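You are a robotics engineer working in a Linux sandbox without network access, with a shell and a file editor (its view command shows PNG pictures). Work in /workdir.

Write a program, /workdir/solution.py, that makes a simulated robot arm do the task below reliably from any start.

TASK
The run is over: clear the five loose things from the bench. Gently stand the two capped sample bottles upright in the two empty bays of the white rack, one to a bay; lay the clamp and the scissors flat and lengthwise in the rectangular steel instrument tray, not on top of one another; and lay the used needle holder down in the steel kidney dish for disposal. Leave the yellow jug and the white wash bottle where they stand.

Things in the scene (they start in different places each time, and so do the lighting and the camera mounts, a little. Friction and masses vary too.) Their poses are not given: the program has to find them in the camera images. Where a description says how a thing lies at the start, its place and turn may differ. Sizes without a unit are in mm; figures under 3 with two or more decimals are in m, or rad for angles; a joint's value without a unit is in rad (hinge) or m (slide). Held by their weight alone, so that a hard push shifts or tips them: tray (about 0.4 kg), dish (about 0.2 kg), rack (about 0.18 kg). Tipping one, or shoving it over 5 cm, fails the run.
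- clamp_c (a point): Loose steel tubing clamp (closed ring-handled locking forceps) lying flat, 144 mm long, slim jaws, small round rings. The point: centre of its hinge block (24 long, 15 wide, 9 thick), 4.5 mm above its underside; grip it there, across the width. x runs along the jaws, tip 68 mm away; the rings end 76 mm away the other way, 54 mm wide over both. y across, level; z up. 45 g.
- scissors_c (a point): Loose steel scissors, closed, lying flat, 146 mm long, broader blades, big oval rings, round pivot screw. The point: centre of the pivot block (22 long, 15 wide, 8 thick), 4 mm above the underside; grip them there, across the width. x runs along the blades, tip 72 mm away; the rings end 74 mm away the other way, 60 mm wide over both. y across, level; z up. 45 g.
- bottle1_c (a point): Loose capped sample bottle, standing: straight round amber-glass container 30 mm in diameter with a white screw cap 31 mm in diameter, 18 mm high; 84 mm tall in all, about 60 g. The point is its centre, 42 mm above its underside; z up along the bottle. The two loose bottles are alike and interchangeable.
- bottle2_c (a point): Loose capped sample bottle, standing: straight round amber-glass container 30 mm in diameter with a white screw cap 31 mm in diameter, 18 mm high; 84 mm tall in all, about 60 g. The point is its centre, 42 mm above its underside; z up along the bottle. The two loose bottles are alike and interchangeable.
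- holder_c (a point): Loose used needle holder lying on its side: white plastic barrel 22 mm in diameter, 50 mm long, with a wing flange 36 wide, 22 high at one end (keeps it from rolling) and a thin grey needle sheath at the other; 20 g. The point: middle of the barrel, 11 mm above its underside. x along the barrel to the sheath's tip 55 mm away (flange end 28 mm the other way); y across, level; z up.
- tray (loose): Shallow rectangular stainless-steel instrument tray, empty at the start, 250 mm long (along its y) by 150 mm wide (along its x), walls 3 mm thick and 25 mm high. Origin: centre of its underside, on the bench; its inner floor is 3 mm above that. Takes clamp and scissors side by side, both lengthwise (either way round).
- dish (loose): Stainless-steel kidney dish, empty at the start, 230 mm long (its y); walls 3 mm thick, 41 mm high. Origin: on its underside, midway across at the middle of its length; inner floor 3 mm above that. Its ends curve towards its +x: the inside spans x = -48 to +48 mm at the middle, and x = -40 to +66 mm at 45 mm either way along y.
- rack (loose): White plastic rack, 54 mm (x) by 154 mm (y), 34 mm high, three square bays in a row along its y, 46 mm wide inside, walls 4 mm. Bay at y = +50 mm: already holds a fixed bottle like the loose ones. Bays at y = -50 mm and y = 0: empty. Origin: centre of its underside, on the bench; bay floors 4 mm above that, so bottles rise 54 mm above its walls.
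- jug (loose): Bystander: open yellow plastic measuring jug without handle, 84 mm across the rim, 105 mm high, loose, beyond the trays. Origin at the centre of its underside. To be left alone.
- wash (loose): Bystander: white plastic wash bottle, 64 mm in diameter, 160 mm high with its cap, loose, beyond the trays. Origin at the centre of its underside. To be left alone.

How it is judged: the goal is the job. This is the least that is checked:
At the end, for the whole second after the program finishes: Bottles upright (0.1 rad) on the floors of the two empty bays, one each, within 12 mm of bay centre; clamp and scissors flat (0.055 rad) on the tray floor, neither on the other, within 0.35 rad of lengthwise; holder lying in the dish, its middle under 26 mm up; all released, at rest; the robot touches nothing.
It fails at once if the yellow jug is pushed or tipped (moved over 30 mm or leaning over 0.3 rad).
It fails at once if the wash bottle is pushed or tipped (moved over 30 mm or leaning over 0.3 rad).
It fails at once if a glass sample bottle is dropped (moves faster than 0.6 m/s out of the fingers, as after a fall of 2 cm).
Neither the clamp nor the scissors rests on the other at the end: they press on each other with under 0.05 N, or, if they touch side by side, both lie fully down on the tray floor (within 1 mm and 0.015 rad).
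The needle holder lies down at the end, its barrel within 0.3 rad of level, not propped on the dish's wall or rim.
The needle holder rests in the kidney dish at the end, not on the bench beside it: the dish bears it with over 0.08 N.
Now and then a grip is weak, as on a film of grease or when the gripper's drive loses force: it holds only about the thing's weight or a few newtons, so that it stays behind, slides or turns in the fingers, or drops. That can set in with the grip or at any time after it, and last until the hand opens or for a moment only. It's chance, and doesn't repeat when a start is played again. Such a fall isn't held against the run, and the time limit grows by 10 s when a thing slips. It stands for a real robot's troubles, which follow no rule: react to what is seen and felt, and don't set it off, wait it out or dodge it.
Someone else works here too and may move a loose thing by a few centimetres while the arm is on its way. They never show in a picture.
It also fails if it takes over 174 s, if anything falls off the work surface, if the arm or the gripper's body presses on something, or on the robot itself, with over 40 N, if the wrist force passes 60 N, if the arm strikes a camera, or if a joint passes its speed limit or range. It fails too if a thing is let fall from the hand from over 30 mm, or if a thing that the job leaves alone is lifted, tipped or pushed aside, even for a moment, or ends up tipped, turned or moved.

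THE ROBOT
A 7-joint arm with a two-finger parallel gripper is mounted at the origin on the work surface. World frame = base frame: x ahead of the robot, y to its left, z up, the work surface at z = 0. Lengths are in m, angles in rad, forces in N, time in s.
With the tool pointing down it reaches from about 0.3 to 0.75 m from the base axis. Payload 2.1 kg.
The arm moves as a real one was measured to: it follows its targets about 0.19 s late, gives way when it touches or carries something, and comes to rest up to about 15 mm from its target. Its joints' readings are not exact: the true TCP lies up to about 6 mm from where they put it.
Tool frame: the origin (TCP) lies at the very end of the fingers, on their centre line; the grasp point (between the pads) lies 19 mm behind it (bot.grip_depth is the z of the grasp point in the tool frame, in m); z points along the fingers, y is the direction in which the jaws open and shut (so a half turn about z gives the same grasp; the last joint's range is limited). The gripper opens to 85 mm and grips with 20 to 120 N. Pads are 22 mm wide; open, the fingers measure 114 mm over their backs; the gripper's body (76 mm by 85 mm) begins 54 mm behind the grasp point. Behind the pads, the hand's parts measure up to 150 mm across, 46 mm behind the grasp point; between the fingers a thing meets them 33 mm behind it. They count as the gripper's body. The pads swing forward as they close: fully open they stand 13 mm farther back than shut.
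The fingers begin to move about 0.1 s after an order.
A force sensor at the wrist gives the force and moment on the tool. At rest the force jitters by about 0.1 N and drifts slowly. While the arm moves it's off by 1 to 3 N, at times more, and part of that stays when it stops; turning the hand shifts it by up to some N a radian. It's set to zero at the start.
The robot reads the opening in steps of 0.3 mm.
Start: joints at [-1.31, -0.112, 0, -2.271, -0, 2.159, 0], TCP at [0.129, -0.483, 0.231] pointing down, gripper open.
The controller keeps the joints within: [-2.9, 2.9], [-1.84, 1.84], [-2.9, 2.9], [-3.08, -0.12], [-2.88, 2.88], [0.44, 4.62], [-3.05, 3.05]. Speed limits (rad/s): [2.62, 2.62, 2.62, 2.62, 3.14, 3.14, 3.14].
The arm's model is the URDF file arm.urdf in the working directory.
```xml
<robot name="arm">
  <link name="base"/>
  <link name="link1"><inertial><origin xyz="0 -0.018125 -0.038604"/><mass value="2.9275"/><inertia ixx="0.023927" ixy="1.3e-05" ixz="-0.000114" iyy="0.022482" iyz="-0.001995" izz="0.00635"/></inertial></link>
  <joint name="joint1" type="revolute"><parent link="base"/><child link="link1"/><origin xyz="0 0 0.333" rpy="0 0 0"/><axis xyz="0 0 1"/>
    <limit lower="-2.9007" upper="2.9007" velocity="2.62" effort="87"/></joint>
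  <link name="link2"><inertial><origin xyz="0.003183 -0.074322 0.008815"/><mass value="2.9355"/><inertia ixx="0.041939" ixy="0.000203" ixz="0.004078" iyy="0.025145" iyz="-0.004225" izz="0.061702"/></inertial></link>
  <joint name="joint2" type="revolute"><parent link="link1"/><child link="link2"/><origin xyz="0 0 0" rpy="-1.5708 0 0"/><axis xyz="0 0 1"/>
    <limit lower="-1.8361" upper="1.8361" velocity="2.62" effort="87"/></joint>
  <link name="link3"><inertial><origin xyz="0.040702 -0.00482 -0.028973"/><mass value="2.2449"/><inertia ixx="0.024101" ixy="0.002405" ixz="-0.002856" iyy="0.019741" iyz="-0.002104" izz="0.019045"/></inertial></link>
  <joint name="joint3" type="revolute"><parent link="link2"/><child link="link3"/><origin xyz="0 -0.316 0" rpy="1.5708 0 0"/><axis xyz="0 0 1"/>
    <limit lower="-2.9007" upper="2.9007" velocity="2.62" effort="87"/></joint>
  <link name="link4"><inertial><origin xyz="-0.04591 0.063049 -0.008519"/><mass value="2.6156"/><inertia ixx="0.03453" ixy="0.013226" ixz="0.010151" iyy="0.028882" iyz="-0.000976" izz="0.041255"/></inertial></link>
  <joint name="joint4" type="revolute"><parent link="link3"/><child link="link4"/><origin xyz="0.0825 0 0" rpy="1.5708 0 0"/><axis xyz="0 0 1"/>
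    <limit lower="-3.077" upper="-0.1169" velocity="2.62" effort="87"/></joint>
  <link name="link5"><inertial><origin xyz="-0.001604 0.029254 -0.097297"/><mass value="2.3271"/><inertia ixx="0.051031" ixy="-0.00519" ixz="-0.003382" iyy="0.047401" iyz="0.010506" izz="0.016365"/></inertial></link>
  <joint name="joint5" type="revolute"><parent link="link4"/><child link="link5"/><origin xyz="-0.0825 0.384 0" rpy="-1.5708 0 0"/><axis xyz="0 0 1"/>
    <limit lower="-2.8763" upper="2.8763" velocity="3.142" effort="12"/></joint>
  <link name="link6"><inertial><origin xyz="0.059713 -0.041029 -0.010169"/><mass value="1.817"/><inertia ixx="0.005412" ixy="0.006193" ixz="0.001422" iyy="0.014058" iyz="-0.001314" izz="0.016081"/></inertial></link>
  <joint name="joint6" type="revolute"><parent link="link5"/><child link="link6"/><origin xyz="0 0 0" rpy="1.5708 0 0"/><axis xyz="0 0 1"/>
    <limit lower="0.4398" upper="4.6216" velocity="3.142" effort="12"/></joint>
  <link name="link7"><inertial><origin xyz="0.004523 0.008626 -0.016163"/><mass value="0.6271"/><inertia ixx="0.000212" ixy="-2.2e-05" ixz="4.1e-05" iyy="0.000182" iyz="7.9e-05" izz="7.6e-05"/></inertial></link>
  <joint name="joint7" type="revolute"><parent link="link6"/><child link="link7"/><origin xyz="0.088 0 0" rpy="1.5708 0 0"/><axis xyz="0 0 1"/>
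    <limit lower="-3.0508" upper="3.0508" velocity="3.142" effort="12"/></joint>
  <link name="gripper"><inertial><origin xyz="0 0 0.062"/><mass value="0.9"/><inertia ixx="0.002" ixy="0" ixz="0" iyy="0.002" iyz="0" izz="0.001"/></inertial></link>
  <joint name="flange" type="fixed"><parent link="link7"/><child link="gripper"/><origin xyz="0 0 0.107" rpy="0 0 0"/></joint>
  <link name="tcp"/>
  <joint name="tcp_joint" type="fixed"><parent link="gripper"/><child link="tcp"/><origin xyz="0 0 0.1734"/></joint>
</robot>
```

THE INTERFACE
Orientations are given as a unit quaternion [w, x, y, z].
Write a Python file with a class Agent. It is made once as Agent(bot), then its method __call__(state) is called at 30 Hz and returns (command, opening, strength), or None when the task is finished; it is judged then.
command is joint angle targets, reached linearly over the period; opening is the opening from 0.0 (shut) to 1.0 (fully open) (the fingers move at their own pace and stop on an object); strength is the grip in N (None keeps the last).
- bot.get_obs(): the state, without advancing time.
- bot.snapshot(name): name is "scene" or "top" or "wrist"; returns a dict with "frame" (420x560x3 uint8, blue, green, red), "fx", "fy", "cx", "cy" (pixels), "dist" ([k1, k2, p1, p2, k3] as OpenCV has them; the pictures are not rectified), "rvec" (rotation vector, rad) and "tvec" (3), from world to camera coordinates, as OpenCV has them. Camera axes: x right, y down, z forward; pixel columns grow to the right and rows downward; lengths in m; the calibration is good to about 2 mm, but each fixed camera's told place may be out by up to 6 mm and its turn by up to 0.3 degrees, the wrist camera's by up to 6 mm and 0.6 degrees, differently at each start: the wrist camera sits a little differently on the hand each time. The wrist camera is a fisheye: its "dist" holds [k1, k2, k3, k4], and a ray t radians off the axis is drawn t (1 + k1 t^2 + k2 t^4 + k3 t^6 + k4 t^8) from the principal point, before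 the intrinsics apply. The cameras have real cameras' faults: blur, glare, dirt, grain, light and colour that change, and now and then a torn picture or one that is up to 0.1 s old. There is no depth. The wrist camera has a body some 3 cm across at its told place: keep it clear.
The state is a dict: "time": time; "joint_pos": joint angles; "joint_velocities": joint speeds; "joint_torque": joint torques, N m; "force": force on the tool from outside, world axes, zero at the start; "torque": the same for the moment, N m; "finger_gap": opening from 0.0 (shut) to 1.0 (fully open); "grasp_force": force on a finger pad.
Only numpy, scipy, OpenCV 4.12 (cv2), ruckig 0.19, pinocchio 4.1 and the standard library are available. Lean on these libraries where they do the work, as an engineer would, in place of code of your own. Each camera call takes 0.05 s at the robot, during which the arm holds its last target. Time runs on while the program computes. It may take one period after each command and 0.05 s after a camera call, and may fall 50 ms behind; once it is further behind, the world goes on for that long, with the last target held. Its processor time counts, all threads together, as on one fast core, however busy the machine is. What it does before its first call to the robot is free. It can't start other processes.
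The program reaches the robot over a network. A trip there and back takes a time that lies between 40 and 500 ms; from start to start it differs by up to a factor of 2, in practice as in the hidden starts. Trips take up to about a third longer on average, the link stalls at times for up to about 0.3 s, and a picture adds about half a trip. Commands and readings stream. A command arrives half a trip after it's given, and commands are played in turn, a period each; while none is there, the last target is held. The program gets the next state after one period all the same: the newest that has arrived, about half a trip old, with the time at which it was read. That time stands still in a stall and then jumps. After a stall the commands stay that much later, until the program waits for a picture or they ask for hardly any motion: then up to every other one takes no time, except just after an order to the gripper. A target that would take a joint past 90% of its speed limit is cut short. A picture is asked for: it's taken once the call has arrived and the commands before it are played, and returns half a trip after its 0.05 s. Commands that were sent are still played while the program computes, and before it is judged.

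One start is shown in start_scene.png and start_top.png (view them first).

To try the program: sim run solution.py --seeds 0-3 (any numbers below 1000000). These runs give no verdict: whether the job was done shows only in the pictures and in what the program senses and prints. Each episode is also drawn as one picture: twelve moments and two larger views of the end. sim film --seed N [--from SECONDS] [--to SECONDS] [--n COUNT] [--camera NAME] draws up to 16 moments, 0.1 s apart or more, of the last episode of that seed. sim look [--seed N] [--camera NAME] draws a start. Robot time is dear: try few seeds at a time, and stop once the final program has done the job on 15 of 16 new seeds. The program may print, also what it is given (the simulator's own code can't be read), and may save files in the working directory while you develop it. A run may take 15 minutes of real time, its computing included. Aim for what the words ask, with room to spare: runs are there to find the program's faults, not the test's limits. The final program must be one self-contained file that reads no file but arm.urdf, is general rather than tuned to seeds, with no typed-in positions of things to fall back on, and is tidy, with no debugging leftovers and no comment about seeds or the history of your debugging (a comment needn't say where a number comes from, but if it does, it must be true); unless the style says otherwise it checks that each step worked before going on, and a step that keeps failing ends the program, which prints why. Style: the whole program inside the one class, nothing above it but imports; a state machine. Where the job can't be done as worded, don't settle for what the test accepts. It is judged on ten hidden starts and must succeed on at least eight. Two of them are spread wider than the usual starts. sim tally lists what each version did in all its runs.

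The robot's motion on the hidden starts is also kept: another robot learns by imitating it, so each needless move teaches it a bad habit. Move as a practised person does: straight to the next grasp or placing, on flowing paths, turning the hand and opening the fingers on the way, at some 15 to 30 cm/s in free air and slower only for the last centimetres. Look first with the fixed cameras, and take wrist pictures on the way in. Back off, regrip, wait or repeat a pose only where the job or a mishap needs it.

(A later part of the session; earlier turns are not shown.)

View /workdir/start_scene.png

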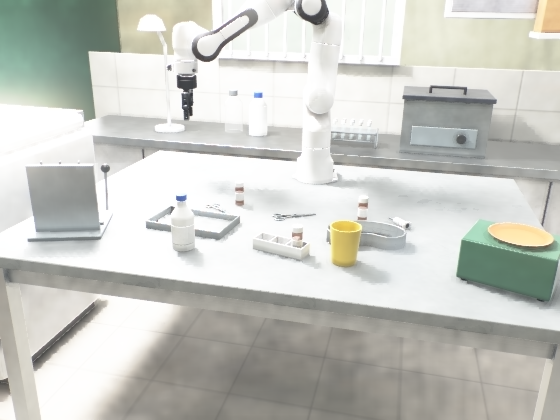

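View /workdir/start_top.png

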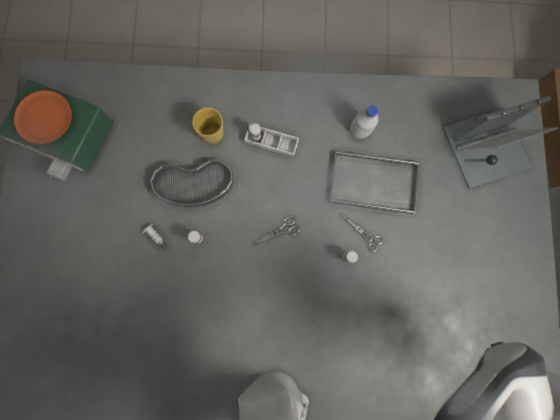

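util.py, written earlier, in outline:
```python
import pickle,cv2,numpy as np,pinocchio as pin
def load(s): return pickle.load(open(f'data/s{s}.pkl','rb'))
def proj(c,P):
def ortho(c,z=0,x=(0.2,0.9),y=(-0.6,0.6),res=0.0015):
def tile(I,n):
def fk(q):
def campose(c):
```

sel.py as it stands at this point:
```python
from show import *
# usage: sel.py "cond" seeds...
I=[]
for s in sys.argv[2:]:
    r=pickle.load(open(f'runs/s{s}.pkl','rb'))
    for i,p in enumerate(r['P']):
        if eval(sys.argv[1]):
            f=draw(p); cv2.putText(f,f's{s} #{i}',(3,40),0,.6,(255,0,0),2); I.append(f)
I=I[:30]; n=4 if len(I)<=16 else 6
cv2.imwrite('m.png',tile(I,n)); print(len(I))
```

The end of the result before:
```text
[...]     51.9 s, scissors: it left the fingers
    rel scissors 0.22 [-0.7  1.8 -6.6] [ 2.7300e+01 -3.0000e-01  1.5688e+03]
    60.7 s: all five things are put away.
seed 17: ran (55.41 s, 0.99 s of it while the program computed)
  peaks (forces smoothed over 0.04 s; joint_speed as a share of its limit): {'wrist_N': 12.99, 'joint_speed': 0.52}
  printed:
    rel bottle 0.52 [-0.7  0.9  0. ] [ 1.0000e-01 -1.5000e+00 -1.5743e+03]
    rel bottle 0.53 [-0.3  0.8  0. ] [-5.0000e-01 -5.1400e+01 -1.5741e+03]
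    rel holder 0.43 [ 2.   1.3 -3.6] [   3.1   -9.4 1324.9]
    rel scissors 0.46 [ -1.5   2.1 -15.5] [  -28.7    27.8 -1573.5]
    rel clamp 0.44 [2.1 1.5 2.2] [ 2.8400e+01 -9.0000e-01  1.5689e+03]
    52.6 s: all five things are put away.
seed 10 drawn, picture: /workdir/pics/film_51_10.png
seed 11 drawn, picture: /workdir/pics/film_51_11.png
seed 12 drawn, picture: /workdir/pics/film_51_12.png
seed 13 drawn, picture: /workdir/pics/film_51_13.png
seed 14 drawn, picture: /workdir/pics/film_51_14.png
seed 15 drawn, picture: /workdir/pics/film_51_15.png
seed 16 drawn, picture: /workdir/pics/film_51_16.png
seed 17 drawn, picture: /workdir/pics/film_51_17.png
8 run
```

```bash
cd /workdir; cat > trace.py <<'E'
from util import *
import sys
np.set_printoptions(precision=1,suppress=True,linewidth=200)
r=pickle.load(open(f'runs/s{sys.argv[1]}.pkl','rb')); a,b=map(float,sys.argv[2:4])
for o,c,q,P,op,st in r['L'][::int(sys.argv[4]) if len(sys.argv)>4 else 1]:
    if a<=o['time']<=b: print(f"{o['time']:.2f} {st:8s}",fk(o['joint_pos'])[:3,3]*1e3,P[[0,1,3]]*1e3,o['force'],f"gap {o['finger_gap']*85:.1f} cmd {op*85:.0f} gf {o['grasp_force']:.1f}")
E
python trace.py 10 4.8 6.3; echo; python trace.py 16 50.8 52.2; python sel.py "(s=='10' and p['t']<12 and p['state']!='survey') or (s=='16' and (14<p['t']<21 or p['t']>48))" 10 16
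```

View /workdir/m.png

```text
4.80 grip     [ 366.6 -275.9   52.8] [ 366.2 -276.    54. ] [-0.2  0.   0. ] gap 65.4 cmd 0 gf 0.0
4.80 grip     [ 366.6 -275.9   52.8] [ 366.2 -276.    54. ] [-0.2  0.   0. ] gap 65.4 cmd 0 gf 0.0
4.80 grip     [ 366.6 -275.9   52.8] [ 366.2 -276.    54. ] [-0.2  0.   0. ] gap 65.4 cmd 0 gf 0.0
4.80 grip     [ 366.6 -275.9   52.8] [ 366.2 -276.    54. ] [-0.2  0.   0. ] gap 65.4 cmd 0 gf 0.0
4.80 grip     [ 366.6 -275.9   52.8] [ 366.2 -276.    54. ] [-0.2  0.   0. ] gap 65.4 cmd 0 gf 0.0
4.80 grip     [ 366.6 -275.9   52.8] [ 366.2 -276.    54. ] [-0.2  0.   0. ] gap 65.4 cmd 0 gf 0.0
4.80 grip     [ 366.6 -275.9   52.8] [ 366.2 -276.    54. ] [-0.2  0.   0. ] gap 65.4 cmd 0 gf 0.0
4.80 grip     [ 366.6 -275.9   52.8] [ 366.2 -276.    54. ] [-0.2  0.   0. ] gap 65.4 cmd 0 gf 0.0
5.03 grip     [ 366.7 -276.    52.8] [ 366.2 -276.    54. ] [-0.2 -0.1  0.2] gap 31.8 cmd 0 gf 0.2
5.10 grip     [ 366.9 -276.2   52.9] [ 366.2 -276.    54. ] [-0.5  0.4  2.4] gap 29.6 cmd 0 gf 34.5
5.13 carry    [ 366.9 -276.2   52.9] [ 366.2 -276.    54. ] [-0.2  0.3  1.8] gap 29.6 cmd 0 gf 34.5
5.17 carry    [ 366.9 -276.2   52.9] [ 366.2 -276.    54.2] [-0.2  0.3  1.6] gap 29.6 cmd 0 gf 34.5
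5.20 carry    [ 366.9 -276.2   52.9] [ 366.2 -276.    54.8] [-0.3  0.5  1.6] gap 29.6 cmd 0 gf 34.5
5.22 carry    [ 366.9 -276.2   52.9] [ 366.2 -276.    56. ] [-0.2  0.2  1.7] gap 29.6 cmd 0 gf 34.5
5.24 carry    [ 366.9 -276.3   52.9] [ 366.2 -276.    57.9] [-0.2  0.1 -0.4] gap 29.6 cmd 0 gf 34.5
5.28 carry    [ 366.8 -276.2   52.9] [ 366.2 -276.    60.6] [-0.1  0.2  0.1] gap 29.6 cmd 0 gf 34.6
5.34 carry    [ 366.8 -276.2   52.9] [ 366.2 -276.    64.3] [ 0.1  0.2 -0.2] gap 30.4 cmd 0 gf 5.7
5.37 carry    [ 366.8 -276.2   52.9] [ 366.4 -275.8   68.8] [ 0.   0.1 -0.1] gap 30.4 cmd 0 gf 3.7
5.40 carry    [ 366.8 -276.2   52.9] [ 366.8 -275.5   74.2] [0.  0.1 0. ] gap 30.4 cmd 0 gf 2.9
5.41 carry    [ 366.8 -276.2   52.9] [ 367.7 -274.7   80.4] [-0.2  0.4 -0. ] gap 30.4 cmd 0 gf 2.8
5.44 carry    [ 366.8 -276.2   52.9] [ 369.1 -273.5   87.1] [-0.1  0.  -0.1] gap 30.4 cmd 0 gf 2.6
5.50 carry    [ 366.8 -276.2   52.9] [ 371.3 -271.7   94.2] [ 0.   0.  -0.1] gap 30.4 cmd 0 gf 2.5
5.53 carry    [ 366.8 -276.2   52.9] [ 374.  -269.4  101.5] [-0.1  0.1 -0.2] gap 30.4 cmd 0 gf 2.5
5.54 carry    [ 366.8 -276.2   52.9] [ 377.5 -266.4  108.8] [-0.1  0.1 -0.1] gap 30.4 cmd 0 gf 2.5
5.54 carry    [ 366.8 -276.2   52.9] [ 381.6 -262.9  116.1] [-0.1  0.1 -0.1] gap 30.4 cmd 0 gf 2.5
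5.54 carry    [ 366.8 -276.2   52.9] [ 386.5 -258.8  123.5] [-0.1  0.1 -0.1] gap 30.4 cmd 0 gf 2.5
5.54 carry    [ 366.8 -276.2   52.9] [ 391.9 -254.2  130.8] [-0.1  0.1 -0.1] gap 30.4 cmd 0 gf 2.5
5.70 carry    [ 367.2 -276.5   57.1] [ 398.  -249.   138.1] [ 0.1  0.1 -2. ] gap 30.4 cmd 0 gf 2.3
5.74 carry    [ 367.2 -276.5   61.5] [ 404.6 -243.4  145.2] [-0.   0.2 -2.2] gap 30.4 cmd 0 gf 2.1
5.77 carry    [ 367.2 -276.5   64.9] [ 411.5 -237.6  151.9] [-0.2  0.5 -2.1] gap 30.4 cmd 0 gf 2.0
5.79 carry    [ 367.2 -276.5   69. ] [ 418.6 -231.6  158. ] [-0.7 -0.3 -2.3] gap 30.4 cmd 0 gf 1.8
5.83 carry    [ 367.6 -276.4   75.3] [ 425.7 -225.6  163.4] [-1.  -1.2 -1.7] gap 30.4 cmd 0 gf 1.3
5.86 carry    [ 368.6 -276.1   82.4] [ 432.8 -219.5  167.9] [-0.  -0.5 -0.9] gap 30.4 cmd 0 gf 1.3
5.89 carry    [ 370.2 -275.3   90. ] [ 439.9 -213.5  171.5] [-0.7 -0.4 -0.7] gap 26.6 cmd 0 gf 0.0
5.92 approach [ 372.5 -274.    97.7] [ 447.  -207.5  174.2] [-1.1 -0.8  0.4] gap 21.3 cmd 66 gf 0.0
5.96 approach [ 375.5 -271.8  105.4] [ 453.9 -201.7  176. ] [-0.9 -0.5 -0.1] gap 15.9 cmd 66 gf 0.0
5.99 approach [ 379.1 -269.   113. ] [ 460.4 -196.2  176.9] [-1.8  0.1  0.8] gap 10.7 cmd 66 gf 0.0
6.03 approach [ 383.5 -265.4  120.3] [ 466.4 -191.4  177.1] [-1.   0.1  0.2] gap 5.2 cmd 66 gf 0.0
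6.06 approach [ 388.5 -261.2  127.4] [ 471.6 -187.2  176.7] [-1.7 -0.7  0.9] gap 0.8 cmd 66 gf 0.0
6.10 approach [ 395.8 -255.   136.1] [ 476.  -184.   175.8] [-2.  -1.1  0.5] gap 0.0 cmd 66 gf 0.0
6.13 approach [ 402.3 -249.5  142.9] [ 479.5 -181.6  174.7] [-1.1 -1.2 -0.4] gap 0.0 cmd 66 gf 0.0
6.17 approach [ 409.2 -243.7  149.5] [ 482.1 -180.1  173.5] [-0.5 -1.4 -0. ] gap 0.0 cmd 66 gf 0.0
6.19 approach [ 414.7 -239.1  154.1] [ 483.8 -179.5  172.5] [-1.3 -1.5  0. ] gap 0.0 cmd 66 gf 0.0
6.22 approach [ 422.1 -232.9  159.9] [ 484.7 -179.8  171.8] [-0.7 -0.7  0.5] gap 0.0 cmd 66 gf 0.0
6.25 approach [ 427.6 -228.1  163.8] [ 484.6 -181.   171.5] [ 1.2 -0.7  0.5] gap 0.0 cmd 66 gf 0.0
6.28 approach [ 434.7 -221.8  168.4] [ 483.7 -183.1  171.5] [ 0.4 -1.1  0.3] gap 0.0 cmd 66 gf 0.0

50.83 grip     [ 331.2 -397.8    2. ] [ 330.2 -396.8    3. ] [0.1 0.7 0.2] gap 41.9 cmd 0 gf 0.0
50.86 grip     [ 331.  -397.6    2.3] [ 330.2 -396.8    3. ] [0.2 0.6 0.5] gap 41.9 cmd 0 gf 0.0
50.88 grip     [ 331.  -397.6    2.4] [ 330.2 -396.8    3. ] [0.2 0.3 0.4] gap 40.5 cmd 0 gf 0.0
50.91 grip     [ 330.9 -397.4    2.3] [ 330.2 -396.8    3. ] [ 0.9  0.4 -0.2] gap 36.1 cmd 0 gf 0.0
50.94 grip     [ 330.6 -397.1    2.1] [ 330.2 -396.8    3. ] [0.4 0.3 0.1] gap 31.2 cmd 0 gf 0.0
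50.98 grip     [ 330.3 -396.8    1.8] [ 330.2 -396.8    3. ] [0.5 0.8 0. ] gap 25.2 cmd 0 gf 0.0
51.02 grip     [ 330.2 -396.6    1.7] [ 330.2 -396.8    3. ] [ 0.2 -1.9  3.9] gap 20.0 cmd 0 gf 2.1
51.05 grip     [ 330.2 -396.9    2. ] [ 330.2 -396.8    3. ] [-0.3 -0.1 -0.3] gap 15.1 cmd 0 gf 1.7
51.09 grip     [ 330.3 -397.1    2.5] [ 330.2 -396.8    3. ] [0.5 0.4 0.1] gap 13.4 cmd 0 gf 38.1
51.12 carry    [ 330.3 -397.2    2.6] [ 330.2 -396.8    3. ] [ 0.5  0.4 -0.2] gap 13.4 cmd 0 gf 38.1
51.16 carry    [ 330.3 -397.2    2.6] [ 330.2 -396.8    3.2] [ 0.4  0.3 -0.3] gap 13.4 cmd 0 gf 38.1
51.19 carry    [ 330.3 -397.1    2.6] [ 330.2 -396.8    3.8] [ 0.3  0.7 -0.5] gap 13.4 cmd 0 gf 38.1
51.23 carry    [ 330.2 -397.     2.5] [ 330.2 -396.8    5. ] [ 0.2  0.2 -0.8] gap 13.4 cmd 0 gf 38.1
51.26 carry    [ 330.2 -397.     2.5] [ 330.2 -396.8    6.9] [ 0.3  0.7 -0.2] gap 13.4 cmd 0 gf 38.1
51.29 carry    [ 330.1 -396.9    2.4] [ 330.2 -396.8    9.6] [ 0.4  0.4 -0.2] gap 14.5 cmd 0 gf 11.0
51.33 carry    [ 330.1 -396.8    2.4] [ 330.4 -396.8   13.3] [ 0.2  0.4 -0.4] gap 14.5 cmd 0 gf 8.4
51.36 carry    [ 330.  -396.8    2.4] [ 331.  -396.7   17.8] [ 0.3  0.4 -0.5] gap 14.8 cmd 0 gf 7.2
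51.40 carry    [ 330.  -396.8    2.3] [ 332.  -396.5   23.2] [ 0.4  0.6 -0.2] gap 14.8 cmd 0 gf 6.7
51.42 carry    [ 330.  -396.8    2.3] [ 333.7 -396.2   29.4] [ 0.6  0.3 -0.6] gap 14.8 cmd 0 gf 6.7
51.43 carry    [ 330.  -396.8    2.3] [ 336.2 -395.8   36.1] [ 0.6  0.5 -0.4] gap 14.8 cmd 0 gf 6.7
51.49 carry    [ 330.  -396.8    2.5] [ 339.5 -395.3   43.2] [ 0.3  0.4 -0.7] gap 14.8 cmd 0 gf 6.6
51.52 carry    [ 330.  -396.8    2.8] [ 343.7 -394.7   50.5] [ 0.4  0.5 -1. ] gap 14.8 cmd 0 gf 6.6
51.54 carry    [ 330.1 -396.9    3.4] [ 348.6 -393.9   57.8] [ 0.4  0.7 -1.3] gap 14.8 cmd 0 gf 6.6
51.60 carry    [ 330.2 -397.     6.4] [ 354.4 -393.    65.2] [ 0.8  0.4 -1.8] gap 14.8 cmd 0 gf 6.6
51.62 carry    [ 330.3 -397.1    8.6] [ 360.9 -391.9   72.5] [ 0.8  0.3 -1.8] gap 14.8 cmd 0 gf 6.5
51.66 carry    [ 330.6 -397.4   12.5] [ 368.3 -390.7   79.8] [ 0.4  0.3 -2. ] gap 14.8 cmd 0 gf 6.3
51.69 carry    [ 331.1 -397.7   17.3] [ 376.3 -389.5   87. ] [-0.2 -0.  -2.2] gap 14.8 cmd 0 gf 6.1
51.72 carry    [ 331.7 -397.8   21.6] [ 384.9 -388.1   94. ] [-1.  -0.  -1.2] gap 14.8 cmd 0 gf 5.8
51.75 carry    [ 333.2 -397.7   28.1] [ 393.8 -386.7  100.4] [-0.5 -0.  -1.1] gap 14.8 cmd 0 gf 5.1
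51.78 carry    [ 335.5 -397.4   35.2] [ 402.9 -385.3  106.2] [-1.7 -0.4 -1.1] gap 14.8 cmd 0 gf 3.2
51.82 carry    [ 338.9 -397.2   42.8] [ 412.  -383.8  111.2] [-2.   0.4  0.4] gap 12.6 cmd 0 gf 0.0
51.86 approach [ 344.7 -396.7   52.8] [ 421.1 -382.4  115.3] [-0.7  0.1  1.4] gap 5.7 cmd 42 gf 0.0
51.89 approach [ 350.3 -396.3   60.8] [ 430.  -381.2  118.5] [-0.7 -0.3  0.5] gap 1.1 cmd 42 gf 0.0
51.92 approach [ 356.9 -395.6   68.7] [ 438.5 -380.3  120.8] [-1.4  0.4  1. ] gap 0.0 cmd 42 gf 0.0
51.96 approach [ 364.2 -394.7   76.3] [ 446.5 -380.   122.2] [-0.3  0.3 -0.3] gap 0.0 cmd 42 gf 0.0
51.99 approach [ 372.2 -393.7   83.8] [ 453.7 -380.1  122.7] [-1.   0.8  0.4] gap 0.0 cmd 42 gf 0.0
52.02 approach [ 380.9 -392.5   91.1] [ 460.1 -380.5  122.4] [-0.1  0.4  0.6] gap 0.0 cmd 42 gf 0.0
52.06 approach [ 390.  -391.2   97.9] [ 465.5 -380.9  121.4] [0.  0.2 1.2] gap 0.0 cmd 42 gf 0.0
52.08 approach [ 394.6 -390.4  101.2] [ 470.1 -381.4  119.9] [-0.1  0.9  0.5] gap 0.0 cmd 42 gf 0.0
52.11 approach [ 403.9 -388.8  107.3] [ 473.8 -381.8  118.2] [-0.1  0.8  0.7] gap 0.0 cmd 42 gf 0.0
52.15 approach [ 415.4 -386.7  113.9] [ 476.6 -382.3  116.3] [0.2 0.9 1.5] gap 0.0 cmd 42 gf 0.0
52.15 approach [ 415.4 -386.7  113.9] [ 478.6 -382.7  114.6] [0.2 0.9 1.5] gap 0.0 cmd 42 gf 0.0
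52.15 approach [ 415.4 -386.7  113.9] [ 479.6 -383.2  113. ] [0.2 0.9 1.5] gap 0.0 cmd 42 gf 0.0
11
```

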